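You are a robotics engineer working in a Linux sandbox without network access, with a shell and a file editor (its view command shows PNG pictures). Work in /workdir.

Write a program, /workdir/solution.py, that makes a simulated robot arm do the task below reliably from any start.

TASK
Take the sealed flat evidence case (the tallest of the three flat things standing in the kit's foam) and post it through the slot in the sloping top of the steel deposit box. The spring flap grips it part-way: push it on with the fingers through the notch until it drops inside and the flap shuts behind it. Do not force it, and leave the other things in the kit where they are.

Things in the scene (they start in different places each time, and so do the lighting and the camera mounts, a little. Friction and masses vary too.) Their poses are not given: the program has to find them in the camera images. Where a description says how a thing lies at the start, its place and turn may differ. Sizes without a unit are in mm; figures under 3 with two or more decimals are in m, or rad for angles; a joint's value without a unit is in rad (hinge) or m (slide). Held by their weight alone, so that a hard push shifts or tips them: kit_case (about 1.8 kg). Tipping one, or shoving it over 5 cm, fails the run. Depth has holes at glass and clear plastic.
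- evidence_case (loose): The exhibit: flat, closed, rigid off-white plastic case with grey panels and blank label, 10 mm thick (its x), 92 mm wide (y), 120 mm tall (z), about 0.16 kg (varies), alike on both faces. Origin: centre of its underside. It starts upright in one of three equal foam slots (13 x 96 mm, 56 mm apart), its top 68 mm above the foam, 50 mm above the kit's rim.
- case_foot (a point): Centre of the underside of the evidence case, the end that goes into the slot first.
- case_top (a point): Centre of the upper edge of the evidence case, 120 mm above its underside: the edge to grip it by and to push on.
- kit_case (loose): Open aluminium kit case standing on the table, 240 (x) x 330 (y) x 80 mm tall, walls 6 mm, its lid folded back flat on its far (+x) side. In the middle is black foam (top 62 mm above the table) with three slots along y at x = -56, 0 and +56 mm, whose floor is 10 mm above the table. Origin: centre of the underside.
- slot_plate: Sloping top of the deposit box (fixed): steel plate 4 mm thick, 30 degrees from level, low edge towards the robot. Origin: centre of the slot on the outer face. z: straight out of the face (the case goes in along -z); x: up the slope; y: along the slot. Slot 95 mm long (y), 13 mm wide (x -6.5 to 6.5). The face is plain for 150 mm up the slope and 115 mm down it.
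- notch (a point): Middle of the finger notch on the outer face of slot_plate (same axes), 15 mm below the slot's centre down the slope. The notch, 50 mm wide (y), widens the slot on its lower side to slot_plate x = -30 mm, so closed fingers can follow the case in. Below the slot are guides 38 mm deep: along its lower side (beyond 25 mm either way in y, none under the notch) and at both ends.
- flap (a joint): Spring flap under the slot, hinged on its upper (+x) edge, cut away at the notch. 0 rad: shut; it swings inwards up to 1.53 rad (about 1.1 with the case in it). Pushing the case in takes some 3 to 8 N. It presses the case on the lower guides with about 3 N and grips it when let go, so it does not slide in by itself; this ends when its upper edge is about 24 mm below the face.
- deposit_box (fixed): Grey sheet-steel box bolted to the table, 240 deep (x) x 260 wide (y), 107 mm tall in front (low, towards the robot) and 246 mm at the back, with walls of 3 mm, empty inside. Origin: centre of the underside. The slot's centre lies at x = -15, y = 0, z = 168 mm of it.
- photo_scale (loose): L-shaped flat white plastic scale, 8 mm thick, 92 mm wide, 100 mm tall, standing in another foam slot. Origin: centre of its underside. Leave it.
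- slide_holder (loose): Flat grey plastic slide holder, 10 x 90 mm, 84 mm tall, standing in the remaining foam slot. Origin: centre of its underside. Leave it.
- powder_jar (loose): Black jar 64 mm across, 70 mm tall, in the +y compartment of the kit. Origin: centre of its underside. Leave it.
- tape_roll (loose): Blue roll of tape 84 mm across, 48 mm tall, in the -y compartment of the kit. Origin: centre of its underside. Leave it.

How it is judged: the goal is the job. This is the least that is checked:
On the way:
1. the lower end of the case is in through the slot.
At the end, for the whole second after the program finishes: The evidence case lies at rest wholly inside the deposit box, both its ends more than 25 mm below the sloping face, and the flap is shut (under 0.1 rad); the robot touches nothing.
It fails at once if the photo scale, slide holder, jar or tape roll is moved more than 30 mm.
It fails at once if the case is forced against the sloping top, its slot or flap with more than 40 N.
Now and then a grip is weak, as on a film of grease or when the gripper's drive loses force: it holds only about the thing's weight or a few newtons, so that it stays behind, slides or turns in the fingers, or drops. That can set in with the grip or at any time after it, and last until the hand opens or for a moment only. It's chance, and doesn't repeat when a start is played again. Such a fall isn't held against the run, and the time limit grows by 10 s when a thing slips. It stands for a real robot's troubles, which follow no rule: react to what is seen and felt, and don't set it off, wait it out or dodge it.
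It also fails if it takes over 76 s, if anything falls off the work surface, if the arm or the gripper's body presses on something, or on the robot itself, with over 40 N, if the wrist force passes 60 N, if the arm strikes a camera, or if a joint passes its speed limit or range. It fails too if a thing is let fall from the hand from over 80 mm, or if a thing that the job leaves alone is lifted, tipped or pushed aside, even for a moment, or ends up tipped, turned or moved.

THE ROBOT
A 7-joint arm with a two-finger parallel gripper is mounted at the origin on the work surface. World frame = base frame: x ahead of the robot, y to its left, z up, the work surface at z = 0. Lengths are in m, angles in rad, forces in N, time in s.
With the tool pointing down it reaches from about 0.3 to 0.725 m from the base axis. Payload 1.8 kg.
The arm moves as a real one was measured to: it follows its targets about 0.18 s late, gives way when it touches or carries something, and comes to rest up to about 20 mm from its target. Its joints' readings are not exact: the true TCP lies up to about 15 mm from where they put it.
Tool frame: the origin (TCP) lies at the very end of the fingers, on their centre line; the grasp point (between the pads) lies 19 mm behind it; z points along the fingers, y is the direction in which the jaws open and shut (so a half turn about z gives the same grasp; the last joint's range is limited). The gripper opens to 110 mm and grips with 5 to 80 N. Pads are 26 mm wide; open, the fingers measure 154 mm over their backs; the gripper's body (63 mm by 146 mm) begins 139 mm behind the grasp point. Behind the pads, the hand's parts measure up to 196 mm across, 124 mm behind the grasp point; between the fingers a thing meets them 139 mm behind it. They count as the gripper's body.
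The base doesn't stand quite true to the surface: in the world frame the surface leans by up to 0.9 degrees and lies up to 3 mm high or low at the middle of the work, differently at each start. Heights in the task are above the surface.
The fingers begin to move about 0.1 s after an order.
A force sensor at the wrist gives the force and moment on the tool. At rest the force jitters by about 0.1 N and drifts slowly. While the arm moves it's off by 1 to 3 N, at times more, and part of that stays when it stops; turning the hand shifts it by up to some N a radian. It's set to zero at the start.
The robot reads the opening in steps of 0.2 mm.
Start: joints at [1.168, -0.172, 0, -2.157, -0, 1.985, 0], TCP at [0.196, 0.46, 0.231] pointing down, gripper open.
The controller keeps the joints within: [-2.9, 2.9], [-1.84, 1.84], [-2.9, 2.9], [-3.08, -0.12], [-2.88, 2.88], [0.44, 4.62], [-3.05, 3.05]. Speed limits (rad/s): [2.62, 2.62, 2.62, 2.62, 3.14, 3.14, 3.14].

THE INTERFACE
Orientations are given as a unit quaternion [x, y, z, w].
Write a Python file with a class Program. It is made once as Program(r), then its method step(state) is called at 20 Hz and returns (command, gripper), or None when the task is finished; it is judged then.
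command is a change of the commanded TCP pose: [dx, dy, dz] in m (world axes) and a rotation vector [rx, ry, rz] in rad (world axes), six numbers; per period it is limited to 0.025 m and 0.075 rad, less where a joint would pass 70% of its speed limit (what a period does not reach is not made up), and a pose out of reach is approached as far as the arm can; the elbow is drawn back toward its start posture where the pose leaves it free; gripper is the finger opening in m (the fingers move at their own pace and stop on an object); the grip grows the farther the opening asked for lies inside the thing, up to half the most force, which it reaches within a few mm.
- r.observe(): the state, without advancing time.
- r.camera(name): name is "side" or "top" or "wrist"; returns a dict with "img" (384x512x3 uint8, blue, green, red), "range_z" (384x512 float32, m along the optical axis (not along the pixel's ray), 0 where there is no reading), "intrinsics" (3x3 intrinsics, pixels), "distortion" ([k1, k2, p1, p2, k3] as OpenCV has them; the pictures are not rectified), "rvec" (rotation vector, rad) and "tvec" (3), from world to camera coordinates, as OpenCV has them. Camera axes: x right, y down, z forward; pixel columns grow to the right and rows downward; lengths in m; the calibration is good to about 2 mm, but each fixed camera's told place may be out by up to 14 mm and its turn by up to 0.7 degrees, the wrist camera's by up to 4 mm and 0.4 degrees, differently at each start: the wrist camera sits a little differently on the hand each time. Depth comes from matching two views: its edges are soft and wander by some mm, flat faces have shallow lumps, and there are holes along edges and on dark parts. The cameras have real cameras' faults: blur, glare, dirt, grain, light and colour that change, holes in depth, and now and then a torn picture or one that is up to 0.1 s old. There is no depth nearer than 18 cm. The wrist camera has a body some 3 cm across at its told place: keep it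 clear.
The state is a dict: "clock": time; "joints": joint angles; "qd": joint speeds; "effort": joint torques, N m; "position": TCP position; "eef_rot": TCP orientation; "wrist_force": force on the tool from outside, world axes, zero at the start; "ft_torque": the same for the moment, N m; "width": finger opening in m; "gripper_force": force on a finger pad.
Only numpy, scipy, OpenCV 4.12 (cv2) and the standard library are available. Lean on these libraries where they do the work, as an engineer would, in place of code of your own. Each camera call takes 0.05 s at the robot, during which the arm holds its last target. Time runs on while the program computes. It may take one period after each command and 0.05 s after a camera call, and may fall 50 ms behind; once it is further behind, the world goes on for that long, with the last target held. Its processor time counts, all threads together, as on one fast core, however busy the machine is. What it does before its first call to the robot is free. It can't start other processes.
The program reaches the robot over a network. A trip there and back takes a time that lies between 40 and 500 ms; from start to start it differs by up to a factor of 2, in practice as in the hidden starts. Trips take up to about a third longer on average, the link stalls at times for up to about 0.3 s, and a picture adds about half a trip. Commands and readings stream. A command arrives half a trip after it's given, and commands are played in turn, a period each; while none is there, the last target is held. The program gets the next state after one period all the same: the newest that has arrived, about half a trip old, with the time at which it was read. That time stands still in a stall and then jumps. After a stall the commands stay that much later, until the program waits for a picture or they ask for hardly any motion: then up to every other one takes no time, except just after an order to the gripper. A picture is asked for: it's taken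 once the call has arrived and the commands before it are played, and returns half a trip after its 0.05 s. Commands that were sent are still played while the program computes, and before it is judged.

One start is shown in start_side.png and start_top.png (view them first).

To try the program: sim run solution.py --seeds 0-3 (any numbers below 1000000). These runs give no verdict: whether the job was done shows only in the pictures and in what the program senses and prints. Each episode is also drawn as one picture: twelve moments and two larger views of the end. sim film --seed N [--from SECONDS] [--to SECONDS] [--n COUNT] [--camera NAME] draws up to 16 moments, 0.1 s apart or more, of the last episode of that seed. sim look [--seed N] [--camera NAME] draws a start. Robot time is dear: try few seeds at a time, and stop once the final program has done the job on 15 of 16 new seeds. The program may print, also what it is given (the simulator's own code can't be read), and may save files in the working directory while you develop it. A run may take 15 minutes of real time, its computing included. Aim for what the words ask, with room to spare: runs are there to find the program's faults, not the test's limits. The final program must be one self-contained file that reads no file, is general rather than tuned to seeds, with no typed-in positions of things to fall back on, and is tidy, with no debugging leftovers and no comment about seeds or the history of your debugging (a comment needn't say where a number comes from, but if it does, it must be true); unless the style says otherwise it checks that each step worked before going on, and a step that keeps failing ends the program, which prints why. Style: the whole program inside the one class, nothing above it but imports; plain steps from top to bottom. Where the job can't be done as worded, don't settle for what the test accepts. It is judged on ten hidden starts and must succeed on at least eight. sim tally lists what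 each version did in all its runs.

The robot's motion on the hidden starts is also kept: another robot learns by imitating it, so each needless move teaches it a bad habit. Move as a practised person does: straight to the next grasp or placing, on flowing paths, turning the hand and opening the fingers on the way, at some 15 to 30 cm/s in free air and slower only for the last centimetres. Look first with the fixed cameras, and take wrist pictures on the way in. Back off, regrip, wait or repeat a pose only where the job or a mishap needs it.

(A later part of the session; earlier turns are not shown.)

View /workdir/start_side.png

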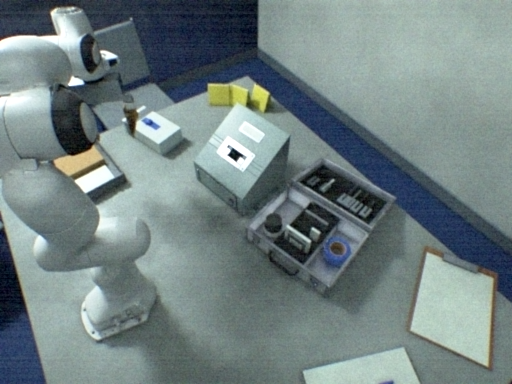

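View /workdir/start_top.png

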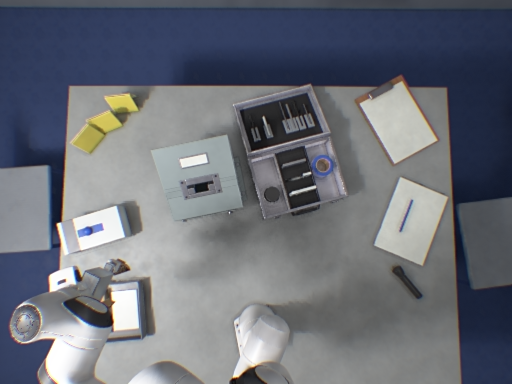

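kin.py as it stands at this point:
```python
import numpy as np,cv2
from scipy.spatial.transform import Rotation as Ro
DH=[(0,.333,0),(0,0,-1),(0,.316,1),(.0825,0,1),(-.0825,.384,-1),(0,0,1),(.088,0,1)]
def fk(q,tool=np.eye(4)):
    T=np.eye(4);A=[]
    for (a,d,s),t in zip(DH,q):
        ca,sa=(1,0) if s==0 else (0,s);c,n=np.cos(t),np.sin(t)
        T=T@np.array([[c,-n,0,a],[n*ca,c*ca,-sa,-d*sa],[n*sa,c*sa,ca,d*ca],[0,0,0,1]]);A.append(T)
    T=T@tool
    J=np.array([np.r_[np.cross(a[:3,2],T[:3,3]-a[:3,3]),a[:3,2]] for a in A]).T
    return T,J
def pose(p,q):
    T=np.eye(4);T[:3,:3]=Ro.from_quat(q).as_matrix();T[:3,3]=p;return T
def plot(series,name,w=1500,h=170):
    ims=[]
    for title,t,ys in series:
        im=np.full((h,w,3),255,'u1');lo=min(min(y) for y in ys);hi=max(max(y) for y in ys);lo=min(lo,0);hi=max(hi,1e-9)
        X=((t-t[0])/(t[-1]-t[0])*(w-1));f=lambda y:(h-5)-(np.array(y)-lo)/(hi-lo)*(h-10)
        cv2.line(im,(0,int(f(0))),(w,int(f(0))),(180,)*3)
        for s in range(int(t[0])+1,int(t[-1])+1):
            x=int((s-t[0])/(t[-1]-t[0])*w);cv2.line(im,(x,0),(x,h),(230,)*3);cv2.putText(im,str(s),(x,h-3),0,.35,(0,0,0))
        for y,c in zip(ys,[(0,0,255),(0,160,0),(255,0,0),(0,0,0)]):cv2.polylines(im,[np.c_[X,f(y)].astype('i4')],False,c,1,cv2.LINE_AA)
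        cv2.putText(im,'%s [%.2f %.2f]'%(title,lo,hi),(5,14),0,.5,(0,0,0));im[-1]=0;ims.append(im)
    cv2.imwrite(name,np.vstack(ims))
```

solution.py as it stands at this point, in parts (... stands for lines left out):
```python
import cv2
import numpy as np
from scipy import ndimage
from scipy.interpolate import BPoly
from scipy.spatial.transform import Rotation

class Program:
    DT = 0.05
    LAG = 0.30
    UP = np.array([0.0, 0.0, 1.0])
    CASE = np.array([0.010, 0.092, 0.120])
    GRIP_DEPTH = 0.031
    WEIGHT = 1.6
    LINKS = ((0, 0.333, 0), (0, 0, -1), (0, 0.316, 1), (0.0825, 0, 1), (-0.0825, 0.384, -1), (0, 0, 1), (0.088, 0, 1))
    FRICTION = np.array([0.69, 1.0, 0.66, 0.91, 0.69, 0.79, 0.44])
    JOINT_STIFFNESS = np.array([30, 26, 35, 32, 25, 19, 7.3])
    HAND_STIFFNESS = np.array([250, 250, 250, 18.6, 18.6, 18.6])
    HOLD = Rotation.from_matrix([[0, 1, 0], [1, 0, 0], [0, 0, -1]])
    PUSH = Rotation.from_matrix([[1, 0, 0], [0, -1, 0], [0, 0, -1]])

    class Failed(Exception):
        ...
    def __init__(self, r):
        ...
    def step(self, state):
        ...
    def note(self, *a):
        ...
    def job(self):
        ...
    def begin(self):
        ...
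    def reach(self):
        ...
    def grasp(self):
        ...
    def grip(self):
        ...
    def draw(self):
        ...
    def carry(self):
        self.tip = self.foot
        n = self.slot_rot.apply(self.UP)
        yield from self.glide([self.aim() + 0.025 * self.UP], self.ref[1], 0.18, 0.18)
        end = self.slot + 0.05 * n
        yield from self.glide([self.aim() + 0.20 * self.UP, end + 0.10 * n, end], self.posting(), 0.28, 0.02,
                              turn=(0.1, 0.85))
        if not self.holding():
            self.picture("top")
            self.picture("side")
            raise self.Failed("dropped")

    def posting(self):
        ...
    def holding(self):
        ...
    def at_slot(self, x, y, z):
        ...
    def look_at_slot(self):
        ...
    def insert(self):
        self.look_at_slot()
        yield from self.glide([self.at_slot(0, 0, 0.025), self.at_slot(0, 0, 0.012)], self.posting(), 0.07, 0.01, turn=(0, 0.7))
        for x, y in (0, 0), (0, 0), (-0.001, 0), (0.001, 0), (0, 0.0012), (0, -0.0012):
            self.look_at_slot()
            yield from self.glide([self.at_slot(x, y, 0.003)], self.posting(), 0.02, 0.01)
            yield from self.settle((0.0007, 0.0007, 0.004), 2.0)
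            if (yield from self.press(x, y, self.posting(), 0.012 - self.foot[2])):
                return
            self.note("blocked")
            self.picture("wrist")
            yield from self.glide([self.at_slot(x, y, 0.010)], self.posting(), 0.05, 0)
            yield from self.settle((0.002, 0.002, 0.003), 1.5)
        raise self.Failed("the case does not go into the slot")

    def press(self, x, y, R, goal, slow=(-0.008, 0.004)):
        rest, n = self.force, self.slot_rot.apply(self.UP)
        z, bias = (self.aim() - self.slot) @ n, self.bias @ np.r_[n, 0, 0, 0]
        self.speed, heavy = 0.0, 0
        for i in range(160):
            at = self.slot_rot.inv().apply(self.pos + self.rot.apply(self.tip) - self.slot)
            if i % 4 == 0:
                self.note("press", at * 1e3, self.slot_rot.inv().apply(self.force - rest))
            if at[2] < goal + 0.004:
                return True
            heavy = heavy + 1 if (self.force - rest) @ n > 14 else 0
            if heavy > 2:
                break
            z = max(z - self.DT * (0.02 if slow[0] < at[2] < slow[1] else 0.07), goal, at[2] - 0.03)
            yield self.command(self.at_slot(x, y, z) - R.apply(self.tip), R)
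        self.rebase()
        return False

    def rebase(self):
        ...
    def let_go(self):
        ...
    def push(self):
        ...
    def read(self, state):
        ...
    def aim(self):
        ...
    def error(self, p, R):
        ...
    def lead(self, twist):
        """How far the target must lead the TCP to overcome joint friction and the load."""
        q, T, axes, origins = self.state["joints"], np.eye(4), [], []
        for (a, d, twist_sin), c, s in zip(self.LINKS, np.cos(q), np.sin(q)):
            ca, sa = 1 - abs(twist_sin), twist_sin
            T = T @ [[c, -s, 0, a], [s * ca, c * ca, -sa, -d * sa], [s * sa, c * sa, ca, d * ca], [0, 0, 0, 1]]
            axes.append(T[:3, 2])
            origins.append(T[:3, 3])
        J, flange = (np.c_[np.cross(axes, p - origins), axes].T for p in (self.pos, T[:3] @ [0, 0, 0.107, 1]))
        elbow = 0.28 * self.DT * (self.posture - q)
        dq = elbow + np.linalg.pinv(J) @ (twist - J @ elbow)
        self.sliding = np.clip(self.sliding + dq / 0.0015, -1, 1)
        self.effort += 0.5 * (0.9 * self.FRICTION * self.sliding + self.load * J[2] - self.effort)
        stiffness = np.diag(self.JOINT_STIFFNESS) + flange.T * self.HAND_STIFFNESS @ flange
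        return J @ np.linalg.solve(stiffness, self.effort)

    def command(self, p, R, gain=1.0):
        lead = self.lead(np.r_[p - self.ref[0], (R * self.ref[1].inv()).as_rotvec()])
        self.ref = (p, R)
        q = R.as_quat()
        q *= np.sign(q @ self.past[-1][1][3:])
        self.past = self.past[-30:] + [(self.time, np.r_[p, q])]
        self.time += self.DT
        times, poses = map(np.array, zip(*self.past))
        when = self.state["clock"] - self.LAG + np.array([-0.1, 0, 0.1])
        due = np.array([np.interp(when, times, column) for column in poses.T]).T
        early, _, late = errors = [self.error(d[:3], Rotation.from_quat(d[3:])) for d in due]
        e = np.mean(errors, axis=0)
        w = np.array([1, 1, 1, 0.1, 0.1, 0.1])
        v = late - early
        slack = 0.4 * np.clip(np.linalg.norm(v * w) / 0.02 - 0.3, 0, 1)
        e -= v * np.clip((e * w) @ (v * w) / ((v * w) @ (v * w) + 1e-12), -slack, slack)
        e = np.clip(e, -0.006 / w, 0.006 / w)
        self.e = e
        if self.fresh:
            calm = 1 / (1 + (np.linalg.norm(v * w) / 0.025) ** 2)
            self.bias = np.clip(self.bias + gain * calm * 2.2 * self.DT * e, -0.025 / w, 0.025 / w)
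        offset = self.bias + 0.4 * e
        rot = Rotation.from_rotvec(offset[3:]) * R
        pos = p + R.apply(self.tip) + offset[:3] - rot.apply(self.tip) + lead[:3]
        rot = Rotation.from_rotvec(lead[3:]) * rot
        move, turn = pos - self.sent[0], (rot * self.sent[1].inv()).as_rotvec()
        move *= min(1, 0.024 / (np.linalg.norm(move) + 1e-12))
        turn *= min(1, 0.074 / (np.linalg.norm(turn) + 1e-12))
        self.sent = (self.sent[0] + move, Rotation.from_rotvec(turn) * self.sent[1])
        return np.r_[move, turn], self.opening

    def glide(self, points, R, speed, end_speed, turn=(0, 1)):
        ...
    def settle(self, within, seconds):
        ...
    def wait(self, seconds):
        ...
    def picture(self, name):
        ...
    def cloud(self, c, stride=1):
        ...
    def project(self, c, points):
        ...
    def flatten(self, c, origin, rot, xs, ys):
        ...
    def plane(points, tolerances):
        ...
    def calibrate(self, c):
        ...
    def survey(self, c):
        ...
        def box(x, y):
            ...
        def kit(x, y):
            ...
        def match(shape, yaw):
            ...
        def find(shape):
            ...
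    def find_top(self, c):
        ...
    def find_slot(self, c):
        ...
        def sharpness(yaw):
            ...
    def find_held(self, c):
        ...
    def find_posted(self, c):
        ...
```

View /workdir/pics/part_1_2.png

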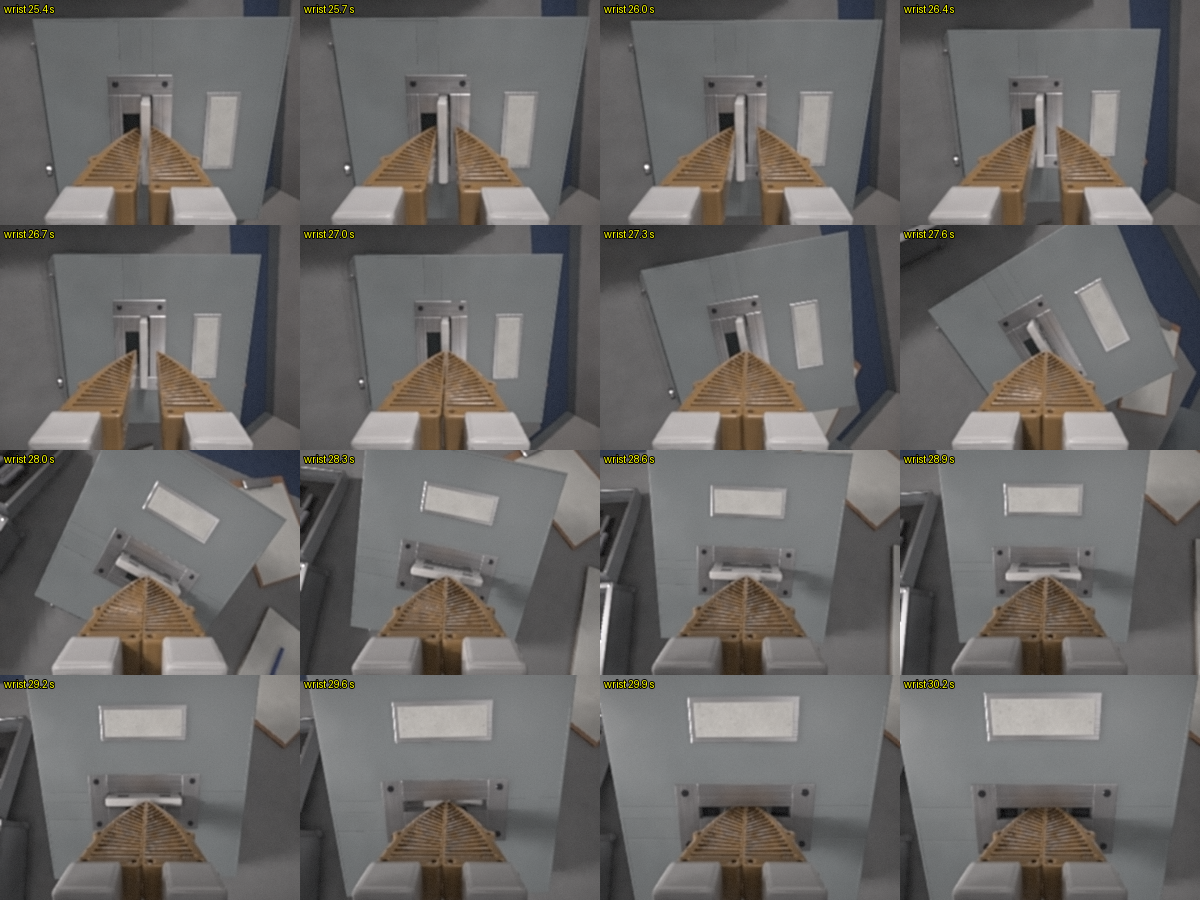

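```bash
cd /workdir; which gcc cc; cat > arm.py <<'E'
import numpy as np
from kin import *
tool=np.eye(4);tool[2,3]=.3483
Q0=np.array([1.168,-.172,0,-2.157,0,1.985,0])
def frames(q):
    T=np.eye(4);A=[]
    for (a,d,s),t in zip(DH,q):
        ca,sa=(1,0) if s==0 else (0,s);c,n=np.cos(t),np.sin(t)
        T=T@np.array([[c,-n,0,a],[n*ca,c*ca,-sa,-d*sa],[n*sa,c*sa,ca,d*ca],[0,0,0,1]]);A.append(T)
    return np.array(A)
def jac(A,p,l=6):
    J=np.c_[np.cross(A[:,:3,2],p-A[:,:3,3]),A[:,:3,2]].T;J[:,l+1:]=0;return J
class Arm:
    def __init__(s,rng=None,trip=.1,fs=1):
        s.q=Q0.copy();s.qc=Q0.copy();s.v=np.zeros(7);T=frames(Q0)[6]@tool;s.p=T[:3,3].copy();s.R=Ro.from_matrix(T[:3,:3])
        s.f=np.array([0.69,1.0,0.66,0.91,0.69,0.79,0.44])*fs;s.load=0;s.t=0;s.hist=[];s.trip=trip;s.lam=np.zeros(7);s.queue=[];s.ext=None;s.F=np.zeros(3);s.rec()
    def rec(s):
        T=frames(s.q)[6]@tool;s.hist.append(dict(clock=s.t,joints=s.q.copy(),qd=s.v.copy(),position=T[:3,3],eef_rot=Ro.from_matrix(T[:3,:3]).as_quat(),wrist_force=s.F.copy(),width=.008,gripper_force=40))
    def period(s,c=None):
        old=s.qc.copy()
        if c is not None: s.p=s.p+c[:3];s.R=Ro.from_rotvec(c[3:])*s.R
        for k in range(2):
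            A=frames(s.qc);T=A[6]@tool;J=jac(A,T[:3,3]);Ji=np.linalg.pinv(J)
            s.qc=s.qc+Ji@np.r_[s.p-T[:3,3],Ro.from_matrix(s.R.as_matrix()@T[:3,:3].T).as_rotvec()]
            if k==0 and c is not None:s.qc=s.qc+(np.eye(7)-Ji@J)@(Q0-s.qc)*.014
        A=frames(s.q);Jf=jac(A,(A[6]@[0,0,.107,1])[:3]);Jt=jac(A,(A[6]@tool)[:3,3])
        K=np.diag([30,26,35,32,25,19,7.3])+Jf.T*[250,250,250,18.6,18.6,18.6]@Jf
        D=np.diag([4,6,5,5,3,2,1.])*s.dq+Jf.T*np.array([44,44,44,3.4,3.4,3.4])*s.dx@Jf+np.diag([.6,.2,.15,.45,0,0,0])
        M=np.diag([.15,.7,.1,.1,.08,.08,.05])
        for l,p,m in((3,A[3][:3,3],2.5),(4,A[4][:3,3],3.8),(6,(A[6]@[0,0,.15,1])[:3],2.4)):
            Jv=jac(A,p,l)[:3];M=M+m*Jv.T@Jv
        h=.05/6;W=np.linalg.inv(M/h+D);Wl=W.tolist();f=s.f.tolist()
        for i in range(6):
            qc=old+(s.qc-old)*(i+1)/6
            free=W@(M@s.v/h+K@(qc-s.q)-s.load*Jt[2])
            lam=s.lam.tolist();v=(free+W@s.lam).tolist()
            for it in range(6):
                for j in range(7):
                    r=.002/f[j]
                    n=min(f[j],max(-f[j],lam[j]-(v[j]+r*lam[j])/(Wl[j][j]+r)));d=n-lam[j]
                    if d:
                        lam[j]=n;w=Wl[j];v=[a+b*d for a,b in zip(v,w)]
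            s.lam=np.array(lam);s.v=np.array(v);s.q=s.q+h*s.v;s.t+=h
            if i in(2,5):s.rec()
    dq=1.3;dx=1.
if __name__=='__main__':
    import pickle,sys
    log,_=pickle.load(open('data/r_%s.pkl'%sys.argv[1],'rb'))
    t=np.array([l[0]['clock'] for l in log]);P=np.array([l[0]['position'] for l in log]);C=np.array([l[2][0] for l in log])
    for dq,dx in((1,.8),(1.3,1),(1.7,1)):
        a=Arm();a.dq=dq;a.dx=dx;prev=(log[0][0]['position'],Ro.from_quat(log[0][0]['eef_rot']));a.t=.3
        for l in log:
            while a.t<l[0]['clock']-.04:a.period()
            a.load=1.6*(l[0]['gripper_force']>10)
            a.period(np.r_[l[2][0]-prev[0],(l[2][1]*prev[1].inv()).as_rotvec()]);prev=l[2]
        ts=np.array([h['clock'] for h in a.hist]);Ps=np.array([h['position'] for h in a.hist])
        for d in(.05,.1,.15):
            S=np.array([np.interp(t-d,ts,c) for c in Ps.T]).T;print(dq,d,abs(S-P).mean(0)*1e3)
        if dq==1.3:
            S=np.array([np.interp(t-.1,ts,c) for c in Ps.T]).T;Rf=np.array([np.interp(t-.3,t,c) for c in np.array([l[1][0] for l in log]).T]).T
            plot([(str(i),t,[np.clip((P-Rf)[:,i]*1e3,-15,15),np.clip((S-Rf)[:,i]*1e3,-15,15)]) for i in range(3)],'p.png',h=250)
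E
time python3 arm.py 24640
```

View /workdir/p.png

```text
1 0.05 [4.8912439  7.29264339 7.66964663]
1 0.1 [3.98809405 4.03023526 6.4754539 ]
1 0.15 [3.81117853 4.60471401 5.85555193]
1.3 0.05 [4.18173149 4.47314405 7.01364331]
1.3 0.1 [3.60466585 4.55750501 6.22537076]
1.3 0.15 [3.9568547  6.67123016 6.36404028]
1.7 0.05 [3.71997957 4.45159822 7.05569428]
1.7 0.1 [3.65838967 5.47405848 6.58903439]
1.7 0.15 [4.67899155 8.11575393 7.21483542]
which: no gcc in (/usr/local/sbin:/usr/local/bin:/usr/sbin:/usr/bin:/sbin:/bin)
which: no cc in (/usr/local/sbin:/usr/local/bin:/usr/sbin:/usr/bin:/sbin:/bin)

real	0m1.672s
user	0m2.191s
sys	0m0.048s
```

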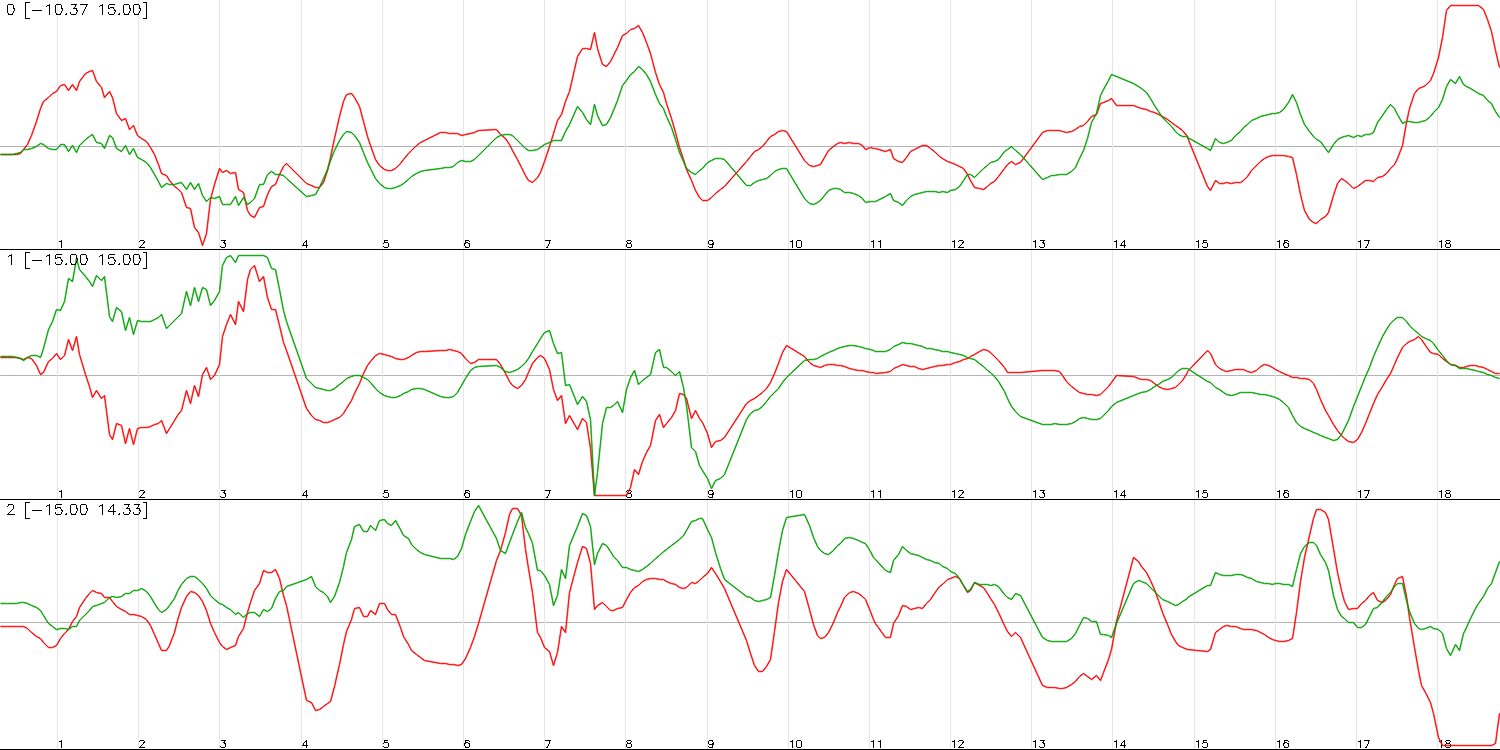

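```bash
cd /workdir; python3 - <<'E'
s=open('solution.py').read()
s=s.replace("    WEIGHT = 1.6\n","    WEIGHT = 1.6\n    P=dict(band=.006,ff=.8,ki=2.2,kr=1.,ka=.5,kp=.4,kpr=.2,h1=.05,h2=.018,v=.02,v2=.06,tol=.0008,gate=.004,vmin=.1,calm=.025,kd=0.)\n")
s=s.replace("dq / 0.0015","dq / self.P['band']").replace("0.9 * self.FRICTION","self.P['ff'] * self.FRICTION")
s=s.replace('''        if self.fresh:
            calm = 1 / (1 + (np.linalg.norm(v * w) / 0.025) ** 2)
            self.bias = np.clip(self.bias + gain * calm * 2.2 * self.DT * e, -0.025 / w, 0.025 / w)
        offset = self.bias + 0.4 * e
''','''        P = self.P
        axis = R.apply(self.UP)
        along = axis * (e[:3] @ axis)
        if self.fresh:
            calm = 1 / (1 + (np.linalg.norm(v * w) / P['calm']) ** 2)
            rate = np.r_[P['ki'] * (e[:3] - along) + P['ka'] * along, P['kr'] * e[3:]]
            self.bias = np.clip(self.bias + gain * calm * self.DT * rate, -0.025 / w, 0.025 / w)
        offset = self.bias + np.r_[P['kp'] * (e[:3] - along) + 0.2 * along, P['kpr'] * e[3:]]
''')
s=s.replace("end = self.slot + 0.05 * n","end = self.slot + self.P['h1'] * n")
s=s.replace("[self.at_slot(0, 0, 0.025), self.at_slot(0, 0, 0.012)], self.posting(), 0.07, 0.01,","[self.at_slot(0, 0, self.P['h1']*.7), self.at_slot(0, 0, self.P['h2'])], self.posting(), self.P['v2'], self.P['v'],")
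s=s.replace('''            yield from self.glide([self.at_slot(x, y, 0.003)], self.posting(), 0.02, 0.01)
            yield from self.settle((0.0007, 0.0007, 0.004), 2.0)
''','')
s=s.replace('''            z = max(z - self.DT * (0.02 if slow[0] < at[2] < slow[1] else 0.07), goal, at[2] - 0.03)
''','''            speed = self.P['v'] if slow[0] < at[2] < slow[1] else 0.07
            off = abs(at[:2] - (x, y)).max()
            if slow[1] > 0 and at[2] > -0.001:
                room = self.P['tol'] + 0.15 * max(at[2] - self.P['gate'], 0)
                speed *= np.clip(2 - off / room, self.P['vmin'], 1)
            z = max(z - self.DT * speed, goal, at[2] - 0.03)
''').replace("slow=(-0.008, 0.004)","slow=(-0.008, 0.05)")
open('solution.py','w').write(s)
E
cat > tune.py <<'E'
import os;os.environ['OMP_NUM_THREADS']=os.environ['OPENBLAS_NUM_THREADS']='1'
from arm import *
from solution import Program
np.set_printoptions(precision=2,suppress=True,linewidth=200)
class T(Program):
    def note(s,*a):pass
    def obs(s):
        return [h for h in s.a.hist[-12:] if h['clock']<=max(s.a.t-s.trip,0)+1e-6][-1]
    def picture(s,n):
        for i in range(3):s.a.period()
        s.read(s.obs())
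    def calibrate(s,c):pass
    def camera(s,n):pass
    def survey(s,c):
        g=s.g;sd=g.choice([-1,1]);s.kit_rot=Ro.from_euler('z',g.uniform(-.35,.35));s.top=np.array([g.uniform(.42,.6),sd*g.uniform(.13,.3),.13])
        s.box_rot=Ro.from_euler('z',g.uniform(-.3,.3));s.slot=np.array([g.uniform(.47,.6),-sd*g.uniform(.19,.27),.168]);s.box=s.slot+s.box_rot.apply([.015,0,-.168]);s.slot_rot=s.box_rot*Ro.from_euler('y',-np.pi/6);s.k=0
    def find_top(s,c):s.top=s.top+s.g.normal(0,.008,3)
    def find_slot(s,c):
        s.slot=s.slot+s.g.normal(0,[.009,.0008,.0003][min(s.k,2)],3);s.slot_rot=s.slot_rot*Ro.from_rotvec(s.g.normal(0,[.015,.002,.001][min(s.k,2)],3));s.k+=1
    def find_held(s,c):s.foot=np.array([0,0,.087]);s.lean=Ro.identity();return True
def ep(arg):
    P,seed=arg;g=np.random.default_rng(seed);p=T(None);p.r=p;p.g=g;p.P=dict(Program.P,**P)
    p.a=a=Arm(fs=g.uniform(.85,1.15,7));p.trip=g.uniform(.05,.13);a.dq=g.uniform(1,1.3);a.dx=g.uniform(.8,1);sag=g.uniform(0,2.5)
    out=np.full(5,9.);t0=None;lift=0;tg=None;tr=[]
    for i in range(500):
        c=p.step(p.obs());a.load=sag+(1.6 if p.opening==0 else 0);a.period(c[0])
        h=a.hist[-1];R=Ro.from_quat(h['eef_rot'])
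        if p.opening==0 and tg is None:tg=h['position'];out[3]=abs(p.kit_rot.inv().apply(tg-p.top)[0])*1e3
        if tg is not None and h['position'][2]<tg[2]+.052 and not p.k and np.linalg.norm(h['position']-tg)<.06:lift=max(lift,np.linalg.norm((h['position']-tg)[:2])*1e3)
        if p.k:
            t0=t0 or a.t;at=p.slot_rot.inv().apply(h['position']+R.apply(p.foot)-p.slot);tr.append(np.r_[a.t,at*1e3])
            if at[2]<0:out[:3]=abs(at[0])*1e3,abs(at[1])*1e3,a.t-t0;break
    out[4]=lift
    return out if seed>=0 and not P.get('tr') else np.array(tr)
from multiprocessing import Pool
def ev(pool,P,n=40,o=0):
    r=np.array(pool.map(ep,[(P,s+o) for s in range(n)]));m=r[:,:2].max(1)
    J=np.mean(np.minimum(m,2)**2)+.12*r[:,2].mean()
    print({k:round(v,4) for k,v in P.items()},'J %.2f'%J,'mean',r.mean(0),'p90',np.percentile(r,90,axis=0),'>1:',(m>1).mean(),flush=True);return J
if __name__=='__main__':
    with Pool(4) as pool:
        for P in [{},dict(ff=0),dict(ff=.5),dict(band=.02),dict(band=.002),dict(kr=0.3),dict(kr=2.2,ka=2.2),dict(ka=0),dict(ki=3.2),dict(ki=1.5),dict(kp=.8),dict(kp=1.2,ki=4),dict(v=.012),dict(vmin=1),dict(vmin=.3),dict(h2=.03)]:ev(pool,P)
E
time python3 tune.py
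```

```text
{} J 0.92 mean [0.47 0.49 1.97 0.96 5.77] p90 [1.11 1.08 2.15 1.81 7.56] >1: 0.2
{'ff': 0} J 1.21 mean [0.49 0.75 2.15 0.44 9.48] p90 [ 1.08  1.9   2.6   0.81 11.72] >1: 0.275
{'ff': 0.5} J 1.00 mean [0.43 0.57 2.04 0.81 7.07] p90 [0.89 1.66 2.36 1.3  8.75] >1: 0.225
{'band': 0.02} J 1.02 mean [0.54 0.51 2.15 0.94 5.55] p90 [1.02 1.13 2.65 1.45 8.19] >1: 0.225
{'band': 0.002} J 0.53 mean [0.32 0.3  1.93 0.83 5.49] p90 [0.69 0.62 2.1  1.51 6.72] >1: 0.075
{'kr': 0.3} J 1.00 mean [0.56 0.53 1.97 1.   5.92] p90 [1.08 1.17 2.15 1.67 7.57] >1: 0.275
{'kr': 2.2, 'ka': 2.2} J 1.01 mean [0.49 0.53 1.93 0.87 5.53] p90 [1.08 1.27 2.1  1.49 6.98] >1: 0.25
{'ka': 0} J 1.08 mean [0.58 0.54 2.01 0.93 5.76] p90 [1.14 1.17 2.41 1.78 7.63] >1: 0.275
{'ki': 3.2} J 1.09 mean [0.48 0.52 2.09 0.77 6.51] p90 [1.   1.39 2.46 1.54 8.29] >1: 0.2
{'ki': 1.5} J 1.03 mean [0.51 0.53 2.   1.   5.09] p90 [1.15 1.12 2.35 1.83 6.5 ] >1: 0.275
{'kp': 0.8} J 0.73 mean [0.41 0.43 2.01 0.85 5.02] p90 [0.93 0.85 2.27 1.49 6.42] >1: 0.125
{'kp': 1.2, 'ki': 4} J 1.11 mean [0.6  0.64 2.1  1.01 5.3 ] p90 [1.07 1.15 2.35 1.87 7.14] >1: 0.275
{'v': 0.012} J 0.69 mean [0.34 0.27 2.69 0.96 5.77] p90 [0.82 0.7  3.11 1.81 7.56] >1: 0.1
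{'vmin': 1} J 1.05 mean [0.54 0.59 1.88 0.96 5.77] p90 [1.28 1.3  2.05 1.81 7.56] >1: 0.3
{'vmin': 0.3} J 0.97 mean [0.51 0.51 1.96 0.96 5.77] p90 [1.13 1.11 2.15 1.81 7.56] >1: 0.25
{'h2': 0.03} J 0.72 mean [0.4  0.34 2.34 0.96 5.77] p90 [1.07 0.79 2.5  1.81 7.56] >1: 0.15

real	0m58.676s
user	3m24.144s
sys	0m0.263s
```

```bash
cd /workdir; python3 - <<'E'
s=open('solution.py').read()
s=s.replace('''        return J @ np.linalg.solve(stiffness, self.effort)
''','''        damping = np.diag([5.2, 7, 6, 6.2, 3.5, 2.3, 1.15]) + flange.T * np.array([40, 40, 40, 3, 3, 3]) @ flange
        drag = (damping - self.P.get('l0',.17) * stiffness) @ dq / self.DT
        self.drag = getattr(self,'drag',0)*.5+.5*drag
        return J @ np.linalg.solve(stiffness, self.effort + self.P['kd'] * self.drag)
''')
open('solution.py','w').write(s)
E
cat > t2.py <<'E'
from tune import *
B=dict(band=.002,kp=.7,v=.015,h2=.02,ki=2.2)
with Pool(4) as pool:
    for P in [{},dict(kd=1),dict(kd=.5),dict(band=.001),dict(band=.0005),dict(ff=.7),dict(ff=.9),dict(ff=1),dict(kr=.3),dict(kr=2),dict(ka=0),dict(ka=1.2),dict(ki=1.6),dict(ki=3),dict(kp=.5),dict(kp=.9),dict(kpr=0),dict(kpr=.6),dict(calm=.05),dict(calm=.012),dict(v2=.04),dict(tol=.0005),dict(tol=.0005,gate=.006),dict(h1=.04)]:ev(pool,dict(B,**P),60)
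E
time python3 t2.py | sed "s/'//g"
```

```text
{band: 0.002, kp: 0.7, v: 0.015, h2: 0.02, ki: 2.2} J 0.78 mean [0.47 0.37 2.37 0.77 4.99] p90 [0.97 0.74 2.61 1.31 6.41] >1: 0.1
{band: 0.002, kp: 0.7, v: 0.015, h2: 0.02, ki: 2.2, kd: 1} J 0.73 mean [0.45 0.39 2.33 0.66 5.23] p90 [0.99 0.9  2.5  1.55 6.56] >1: 0.13333333333333333
{band: 0.002, kp: 0.7, v: 0.015, h2: 0.02, ki: 2.2, kd: 0.5} J 0.75 mean [0.45 0.4  2.35 0.76 5.12] p90 [1.01 0.85 2.55 1.72 6.37] >1: 0.18333333333333332
{band: 0.001, kp: 0.7, v: 0.015, h2: 0.02, ki: 2.2} J 0.77 mean [0.41 0.39 2.4  0.79 5.11] p90 [1.   0.9  2.55 1.4  6.77] >1: 0.16666666666666666
{band: 0.0005, kp: 0.7, v: 0.015, h2: 0.02, ki: 2.2} J 0.77 mean [0.42 0.42 2.36 0.78 5.2 ] p90 [0.87 0.92 2.55 1.26 6.88] >1: 0.13333333333333333
{band: 0.002, kp: 0.7, v: 0.015, h2: 0.02, ki: 2.2, ff: 0.7} J 0.73 mean [0.41 0.34 2.39 0.81 5.39] p90 [1.11 0.68 2.57 1.31 6.91] >1: 0.15
{band: 0.002, kp: 0.7, v: 0.015, h2: 0.02, ki: 2.2, ff: 0.9} J 0.77 mean [0.45 0.41 2.4  0.8  4.67] p90 [0.88 0.93 2.71 1.31 6.12] >1: 0.13333333333333333
{band: 0.002, kp: 0.7, v: 0.015, h2: 0.02, ki: 2.2, ff: 1} J 0.95 mean [0.54 0.45 2.41 0.9  4.53] p90 [1.15 1.01 2.8  1.82 6.24] >1: 0.18333333333333332
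{band: 0.002, kp: 0.7, v: 0.015, h2: 0.02, ki: 2.2, kr: 0.3} J 0.89 mean [0.47 0.41 2.38 0.85 5.06] p90 [1.12 0.95 2.61 1.48 6.56] >1: 0.18333333333333332
{band: 0.002, kp: 0.7, v: 0.015, h2: 0.02, ki: 2.2, kr: 2} J 0.77 mean [0.41 0.41 2.34 0.85 5.02] p90 [0.9  0.92 2.5  1.45 6.32] >1: 0.13333333333333333
{band: 0.002, kp: 0.7, v: 0.015, h2: 0.02, ki: 2.2, ka: 0} J 0.90 mean [0.49 0.47 2.31 0.89 5.08] p90 [1.   1.12 2.75 1.68 6.57] >1: 0.2
{band: 0.002, kp: 0.7, v: 0.015, h2: 0.02, ki: 2.2, ka: 1.2} J 0.83 mean [0.45 0.4  2.34 0.76 4.92] p90 [1.   0.82 2.55 1.23 6.38] >1: 0.15
{band: 0.002, kp: 0.7, v: 0.015, h2: 0.02, ki: 1.6} J 0.76 mean [0.44 0.43 2.36 0.89 4.71] p90 [0.87 0.81 2.6  1.44 6.14] >1: 0.1
{band: 0.002, kp: 0.7, v: 0.015, h2: 0.02, ki: 3} J 0.77 mean [0.39 0.39 2.42 0.72 5.37] p90 [0.95 0.91 2.76 1.27 6.81] >1: 0.13333333333333333
{band: 0.002, kp: 0.5, v: 0.015, h2: 0.02, ki: 2.2} J 0.73 mean [0.35 0.35 2.37 0.85 5.36] p90 [0.93 0.75 2.55 1.49 6.92] >1: 0.15
{band: 0.002, kp: 0.9, v: 0.015, h2: 0.02, ki: 2.2} J 0.91 mean [0.47 0.46 2.37 0.8  4.7 ] p90 [1.08 1.02 2.6  1.52 5.95] >1: 0.2
{band: 0.002, kp: 0.7, v: 0.015, h2: 0.02, ki: 2.2, kpr: 0} J 0.81 mean [0.46 0.39 2.38 0.84 5.18] p90 [0.87 0.75 2.7  1.52 6.59] >1: 0.1
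{band: 0.002, kp: 0.7, v: 0.015, h2: 0.02, ki: 2.2, kpr: 0.6} J 0.79 mean [0.4  0.41 2.37 0.84 4.87] p90 [0.86 0.84 2.55 1.53 6.39] >1: 0.15
{band: 0.002, kp: 0.7, v: 0.015, h2: 0.02, ki: 2.2, calm: 0.05} J 0.90 mean [0.49 0.41 2.38 0.66 4.98] p90 [1.06 0.87 2.6  1.03 6.35] >1: 0.2
{band: 0.002, kp: 0.7, v: 0.015, h2: 0.02, ki: 2.2, calm: 0.012} J 0.74 mean [0.42 0.38 2.35 0.98 5.01] p90 [0.98 0.76 2.55 1.88 6.59] >1: 0.13333333333333333
{band: 0.002, kp: 0.7, v: 0.015, h2: 0.02, ki: 2.2, v2: 0.04} J 0.73 mean [0.37 0.38 2.57 0.77 4.99] p90 [0.93 0.8  2.8  1.31 6.41] >1: 0.13333333333333333
{band: 0.002, kp: 0.7, v: 0.015, h2: 0.02, ki: 2.2, tol: 0.0005} J 0.69 mean [0.4  0.36 2.48 0.77 4.99] p90 [0.81 0.81 2.85 1.31 6.41] >1: 0.08333333333333333
{band: 0.002, kp: 0.7, v: 0.015, h2: 0.02, ki: 2.2, tol: 0.0005, gate: 0.006} J 0.63 mean [0.36 0.29 2.61 0.77 4.99] p90 [0.71 0.59 3.25 1.31 6.41] >1: 0.06666666666666667
{band: 0.002, kp: 0.7, v: 0.015, h2: 0.02, ki: 2.2, h1: 0.04} J 0.80 mean [0.44 0.43 2.24 0.77 4.99] p90 [0.89 0.98 2.55 1.31 6.41] >1: 0.15

real	2m17.722s
user	8m23.170s
sys	0m0.263s
```

```bash
cd /workdir; cat > t3.py <<'E'
from tune import *
B=dict(band=.002,kp=.5,v=.015,h2=.02,ki=2.2,tol=.0005,gate=.005,ff=.8,tr=1)
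o=[]
for s in range(10):
    r=ep((B,s));o.append((str(s),r[:,0],[r[:,1].clip(-3,3),r[:,2].clip(-3,3),(r[:,3]/10).clip(0,3)]))
plot(o,'p.png',w=1000,h=130)
E
python3 t3.py
```

View /workdir/p.png

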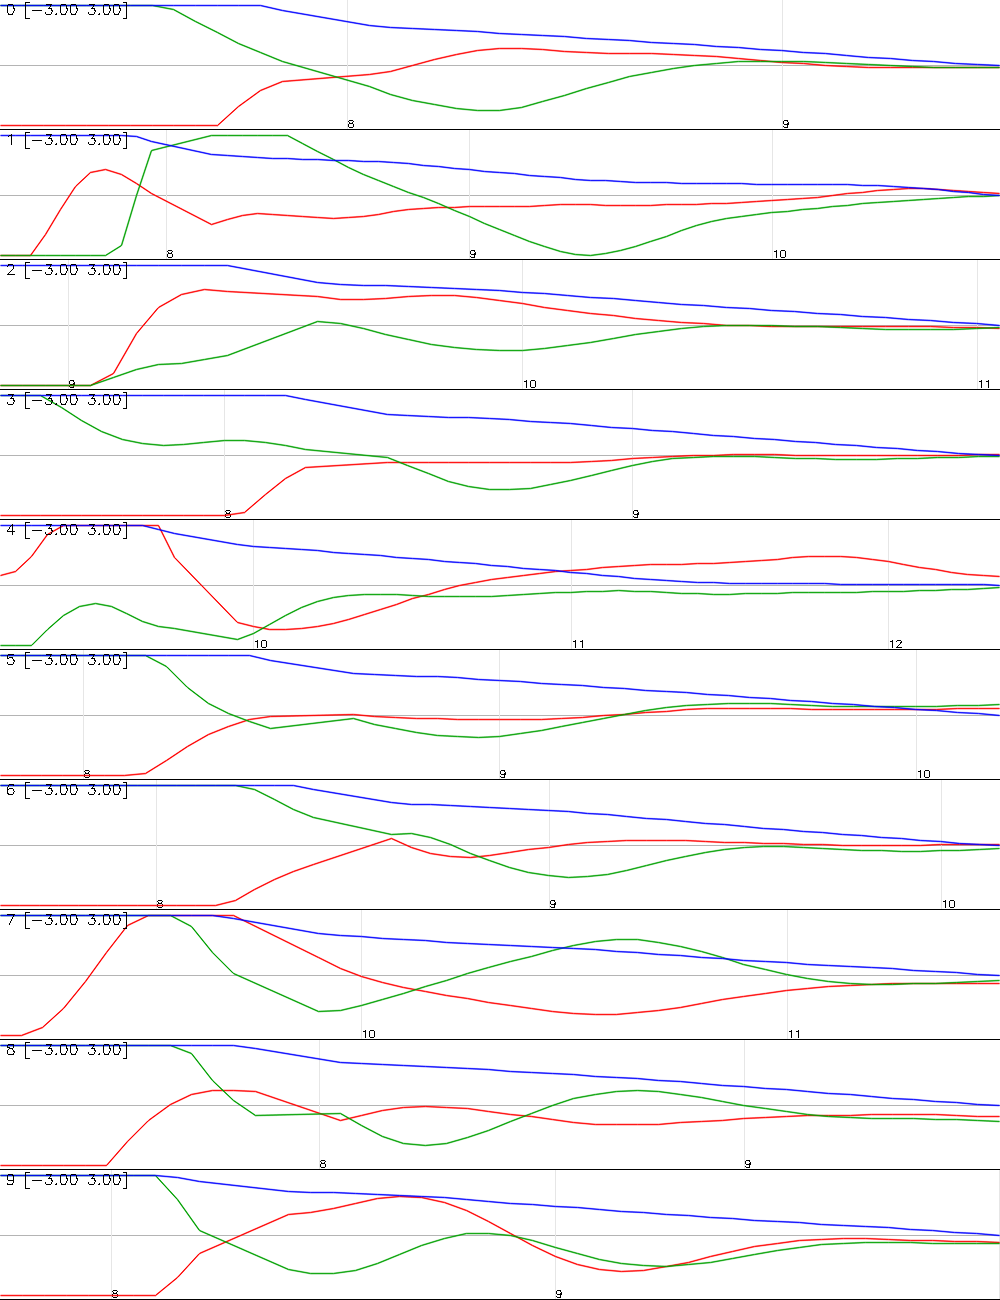

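```bash
cd /workdir; python3 - <<'E'
s=open('solution.py').read()
s=s.replace("        self.speed, heavy = 0.0, 0\n","        self.speed, heavy = 0.0, 0\n        if self.P.get('jump'): self.ref = (self.at_slot(x, y, z) - R.apply(self.tip), R)\n")
open('solution.py','w').write(s)
E
cat > t2.py <<'E'
from tune import *
B=dict(band=.002,kp=.5,v=.015,h2=.02,ki=2.2,tol=.0005,gate=.005,ff=.8,jump=1,kpr=.3,kr=1.3,calm=.02)
with Pool(4) as pool:
    for P in [{},dict(jump=0),dict(kd=1),dict(band=.001),dict(ff=.7),dict(ki=2.8),dict(ki=1.8),dict(vmin=.25),dict(v=.012,h2=.016),dict(v=.02,h2=.026),dict(kp=.35)]:ev(pool,dict(B,**P),120,100)
E
time python3 t2.py | sed "s/'//g" | cut -c100-
```

```text
: 0.3, kr: 1.3, calm: 0.02} J 0.84 mean [0.45 0.36 2.67 0.87 5.44] p90 [1.02 0.89 3.4  1.62 7.23] >1: 0.18333333333333332
: 0.3, kr: 1.3, calm: 0.02} J 0.72 mean [0.42 0.29 2.59 0.87 5.44] p90 [1.01 0.61 3.2  1.62 7.23] >1: 0.13333333333333333
: 0.3, kr: 1.3, calm: 0.02, kd: 1} J 0.79 mean [0.37 0.36 2.61 0.8  5.86] p90 [0.83 0.79 3.32 1.63 7.93] >1: 0.125
: 0.3, kr: 1.3, calm: 0.02} J 0.85 mean [0.46 0.35 2.65 0.86 5.47] p90 [1.   0.88 3.55 1.61 7.14] >1: 0.14166666666666666
: 0.3, kr: 1.3, calm: 0.02} J 0.79 mean [0.4  0.35 2.63 0.82 5.77] p90 [0.93 0.89 3.3  1.53 7.33] >1: 0.14166666666666666
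: 0.3, kr: 1.3, calm: 0.02} J 0.79 mean [0.4  0.34 2.68 0.8  5.81] p90 [0.85 0.69 3.55 1.4  7.69] >1: 0.1
: 0.3, kr: 1.3, calm: 0.02} J 0.75 mean [0.4  0.35 2.66 0.88 5.12] p90 [0.81 0.72 3.56 1.69 7.06] >1: 0.125
: 0.3, kr: 1.3, calm: 0.02, vmin: 0.25} J 0.86 mean [0.46 0.38 2.55 0.87 5.44] p90 [1.02 0.88 3.01 1.62 7.23] >1: 0.18333333333333332
r: 0.3, kr: 1.3, calm: 0.02} J 0.85 mean [0.47 0.36 3.01 0.87 5.44] p90 [1.06 0.88 4.2  1.62 7.23] >1: 0.16666666666666666
: 0.3, kr: 1.3, calm: 0.02} J 0.79 mean [0.44 0.37 2.36 0.87 5.44] p90 [0.92 0.78 2.8  1.62 7.23] >1: 0.125
r: 0.3, kr: 1.3, calm: 0.02} J 0.87 mean [0.42 0.38 2.73 0.92 5.73] p90 [0.93 0.96 3.66 1.69 7.72] >1: 0.14166666666666666

real	2m24.409s
user	8m38.151s
sys	0m0.191s
```

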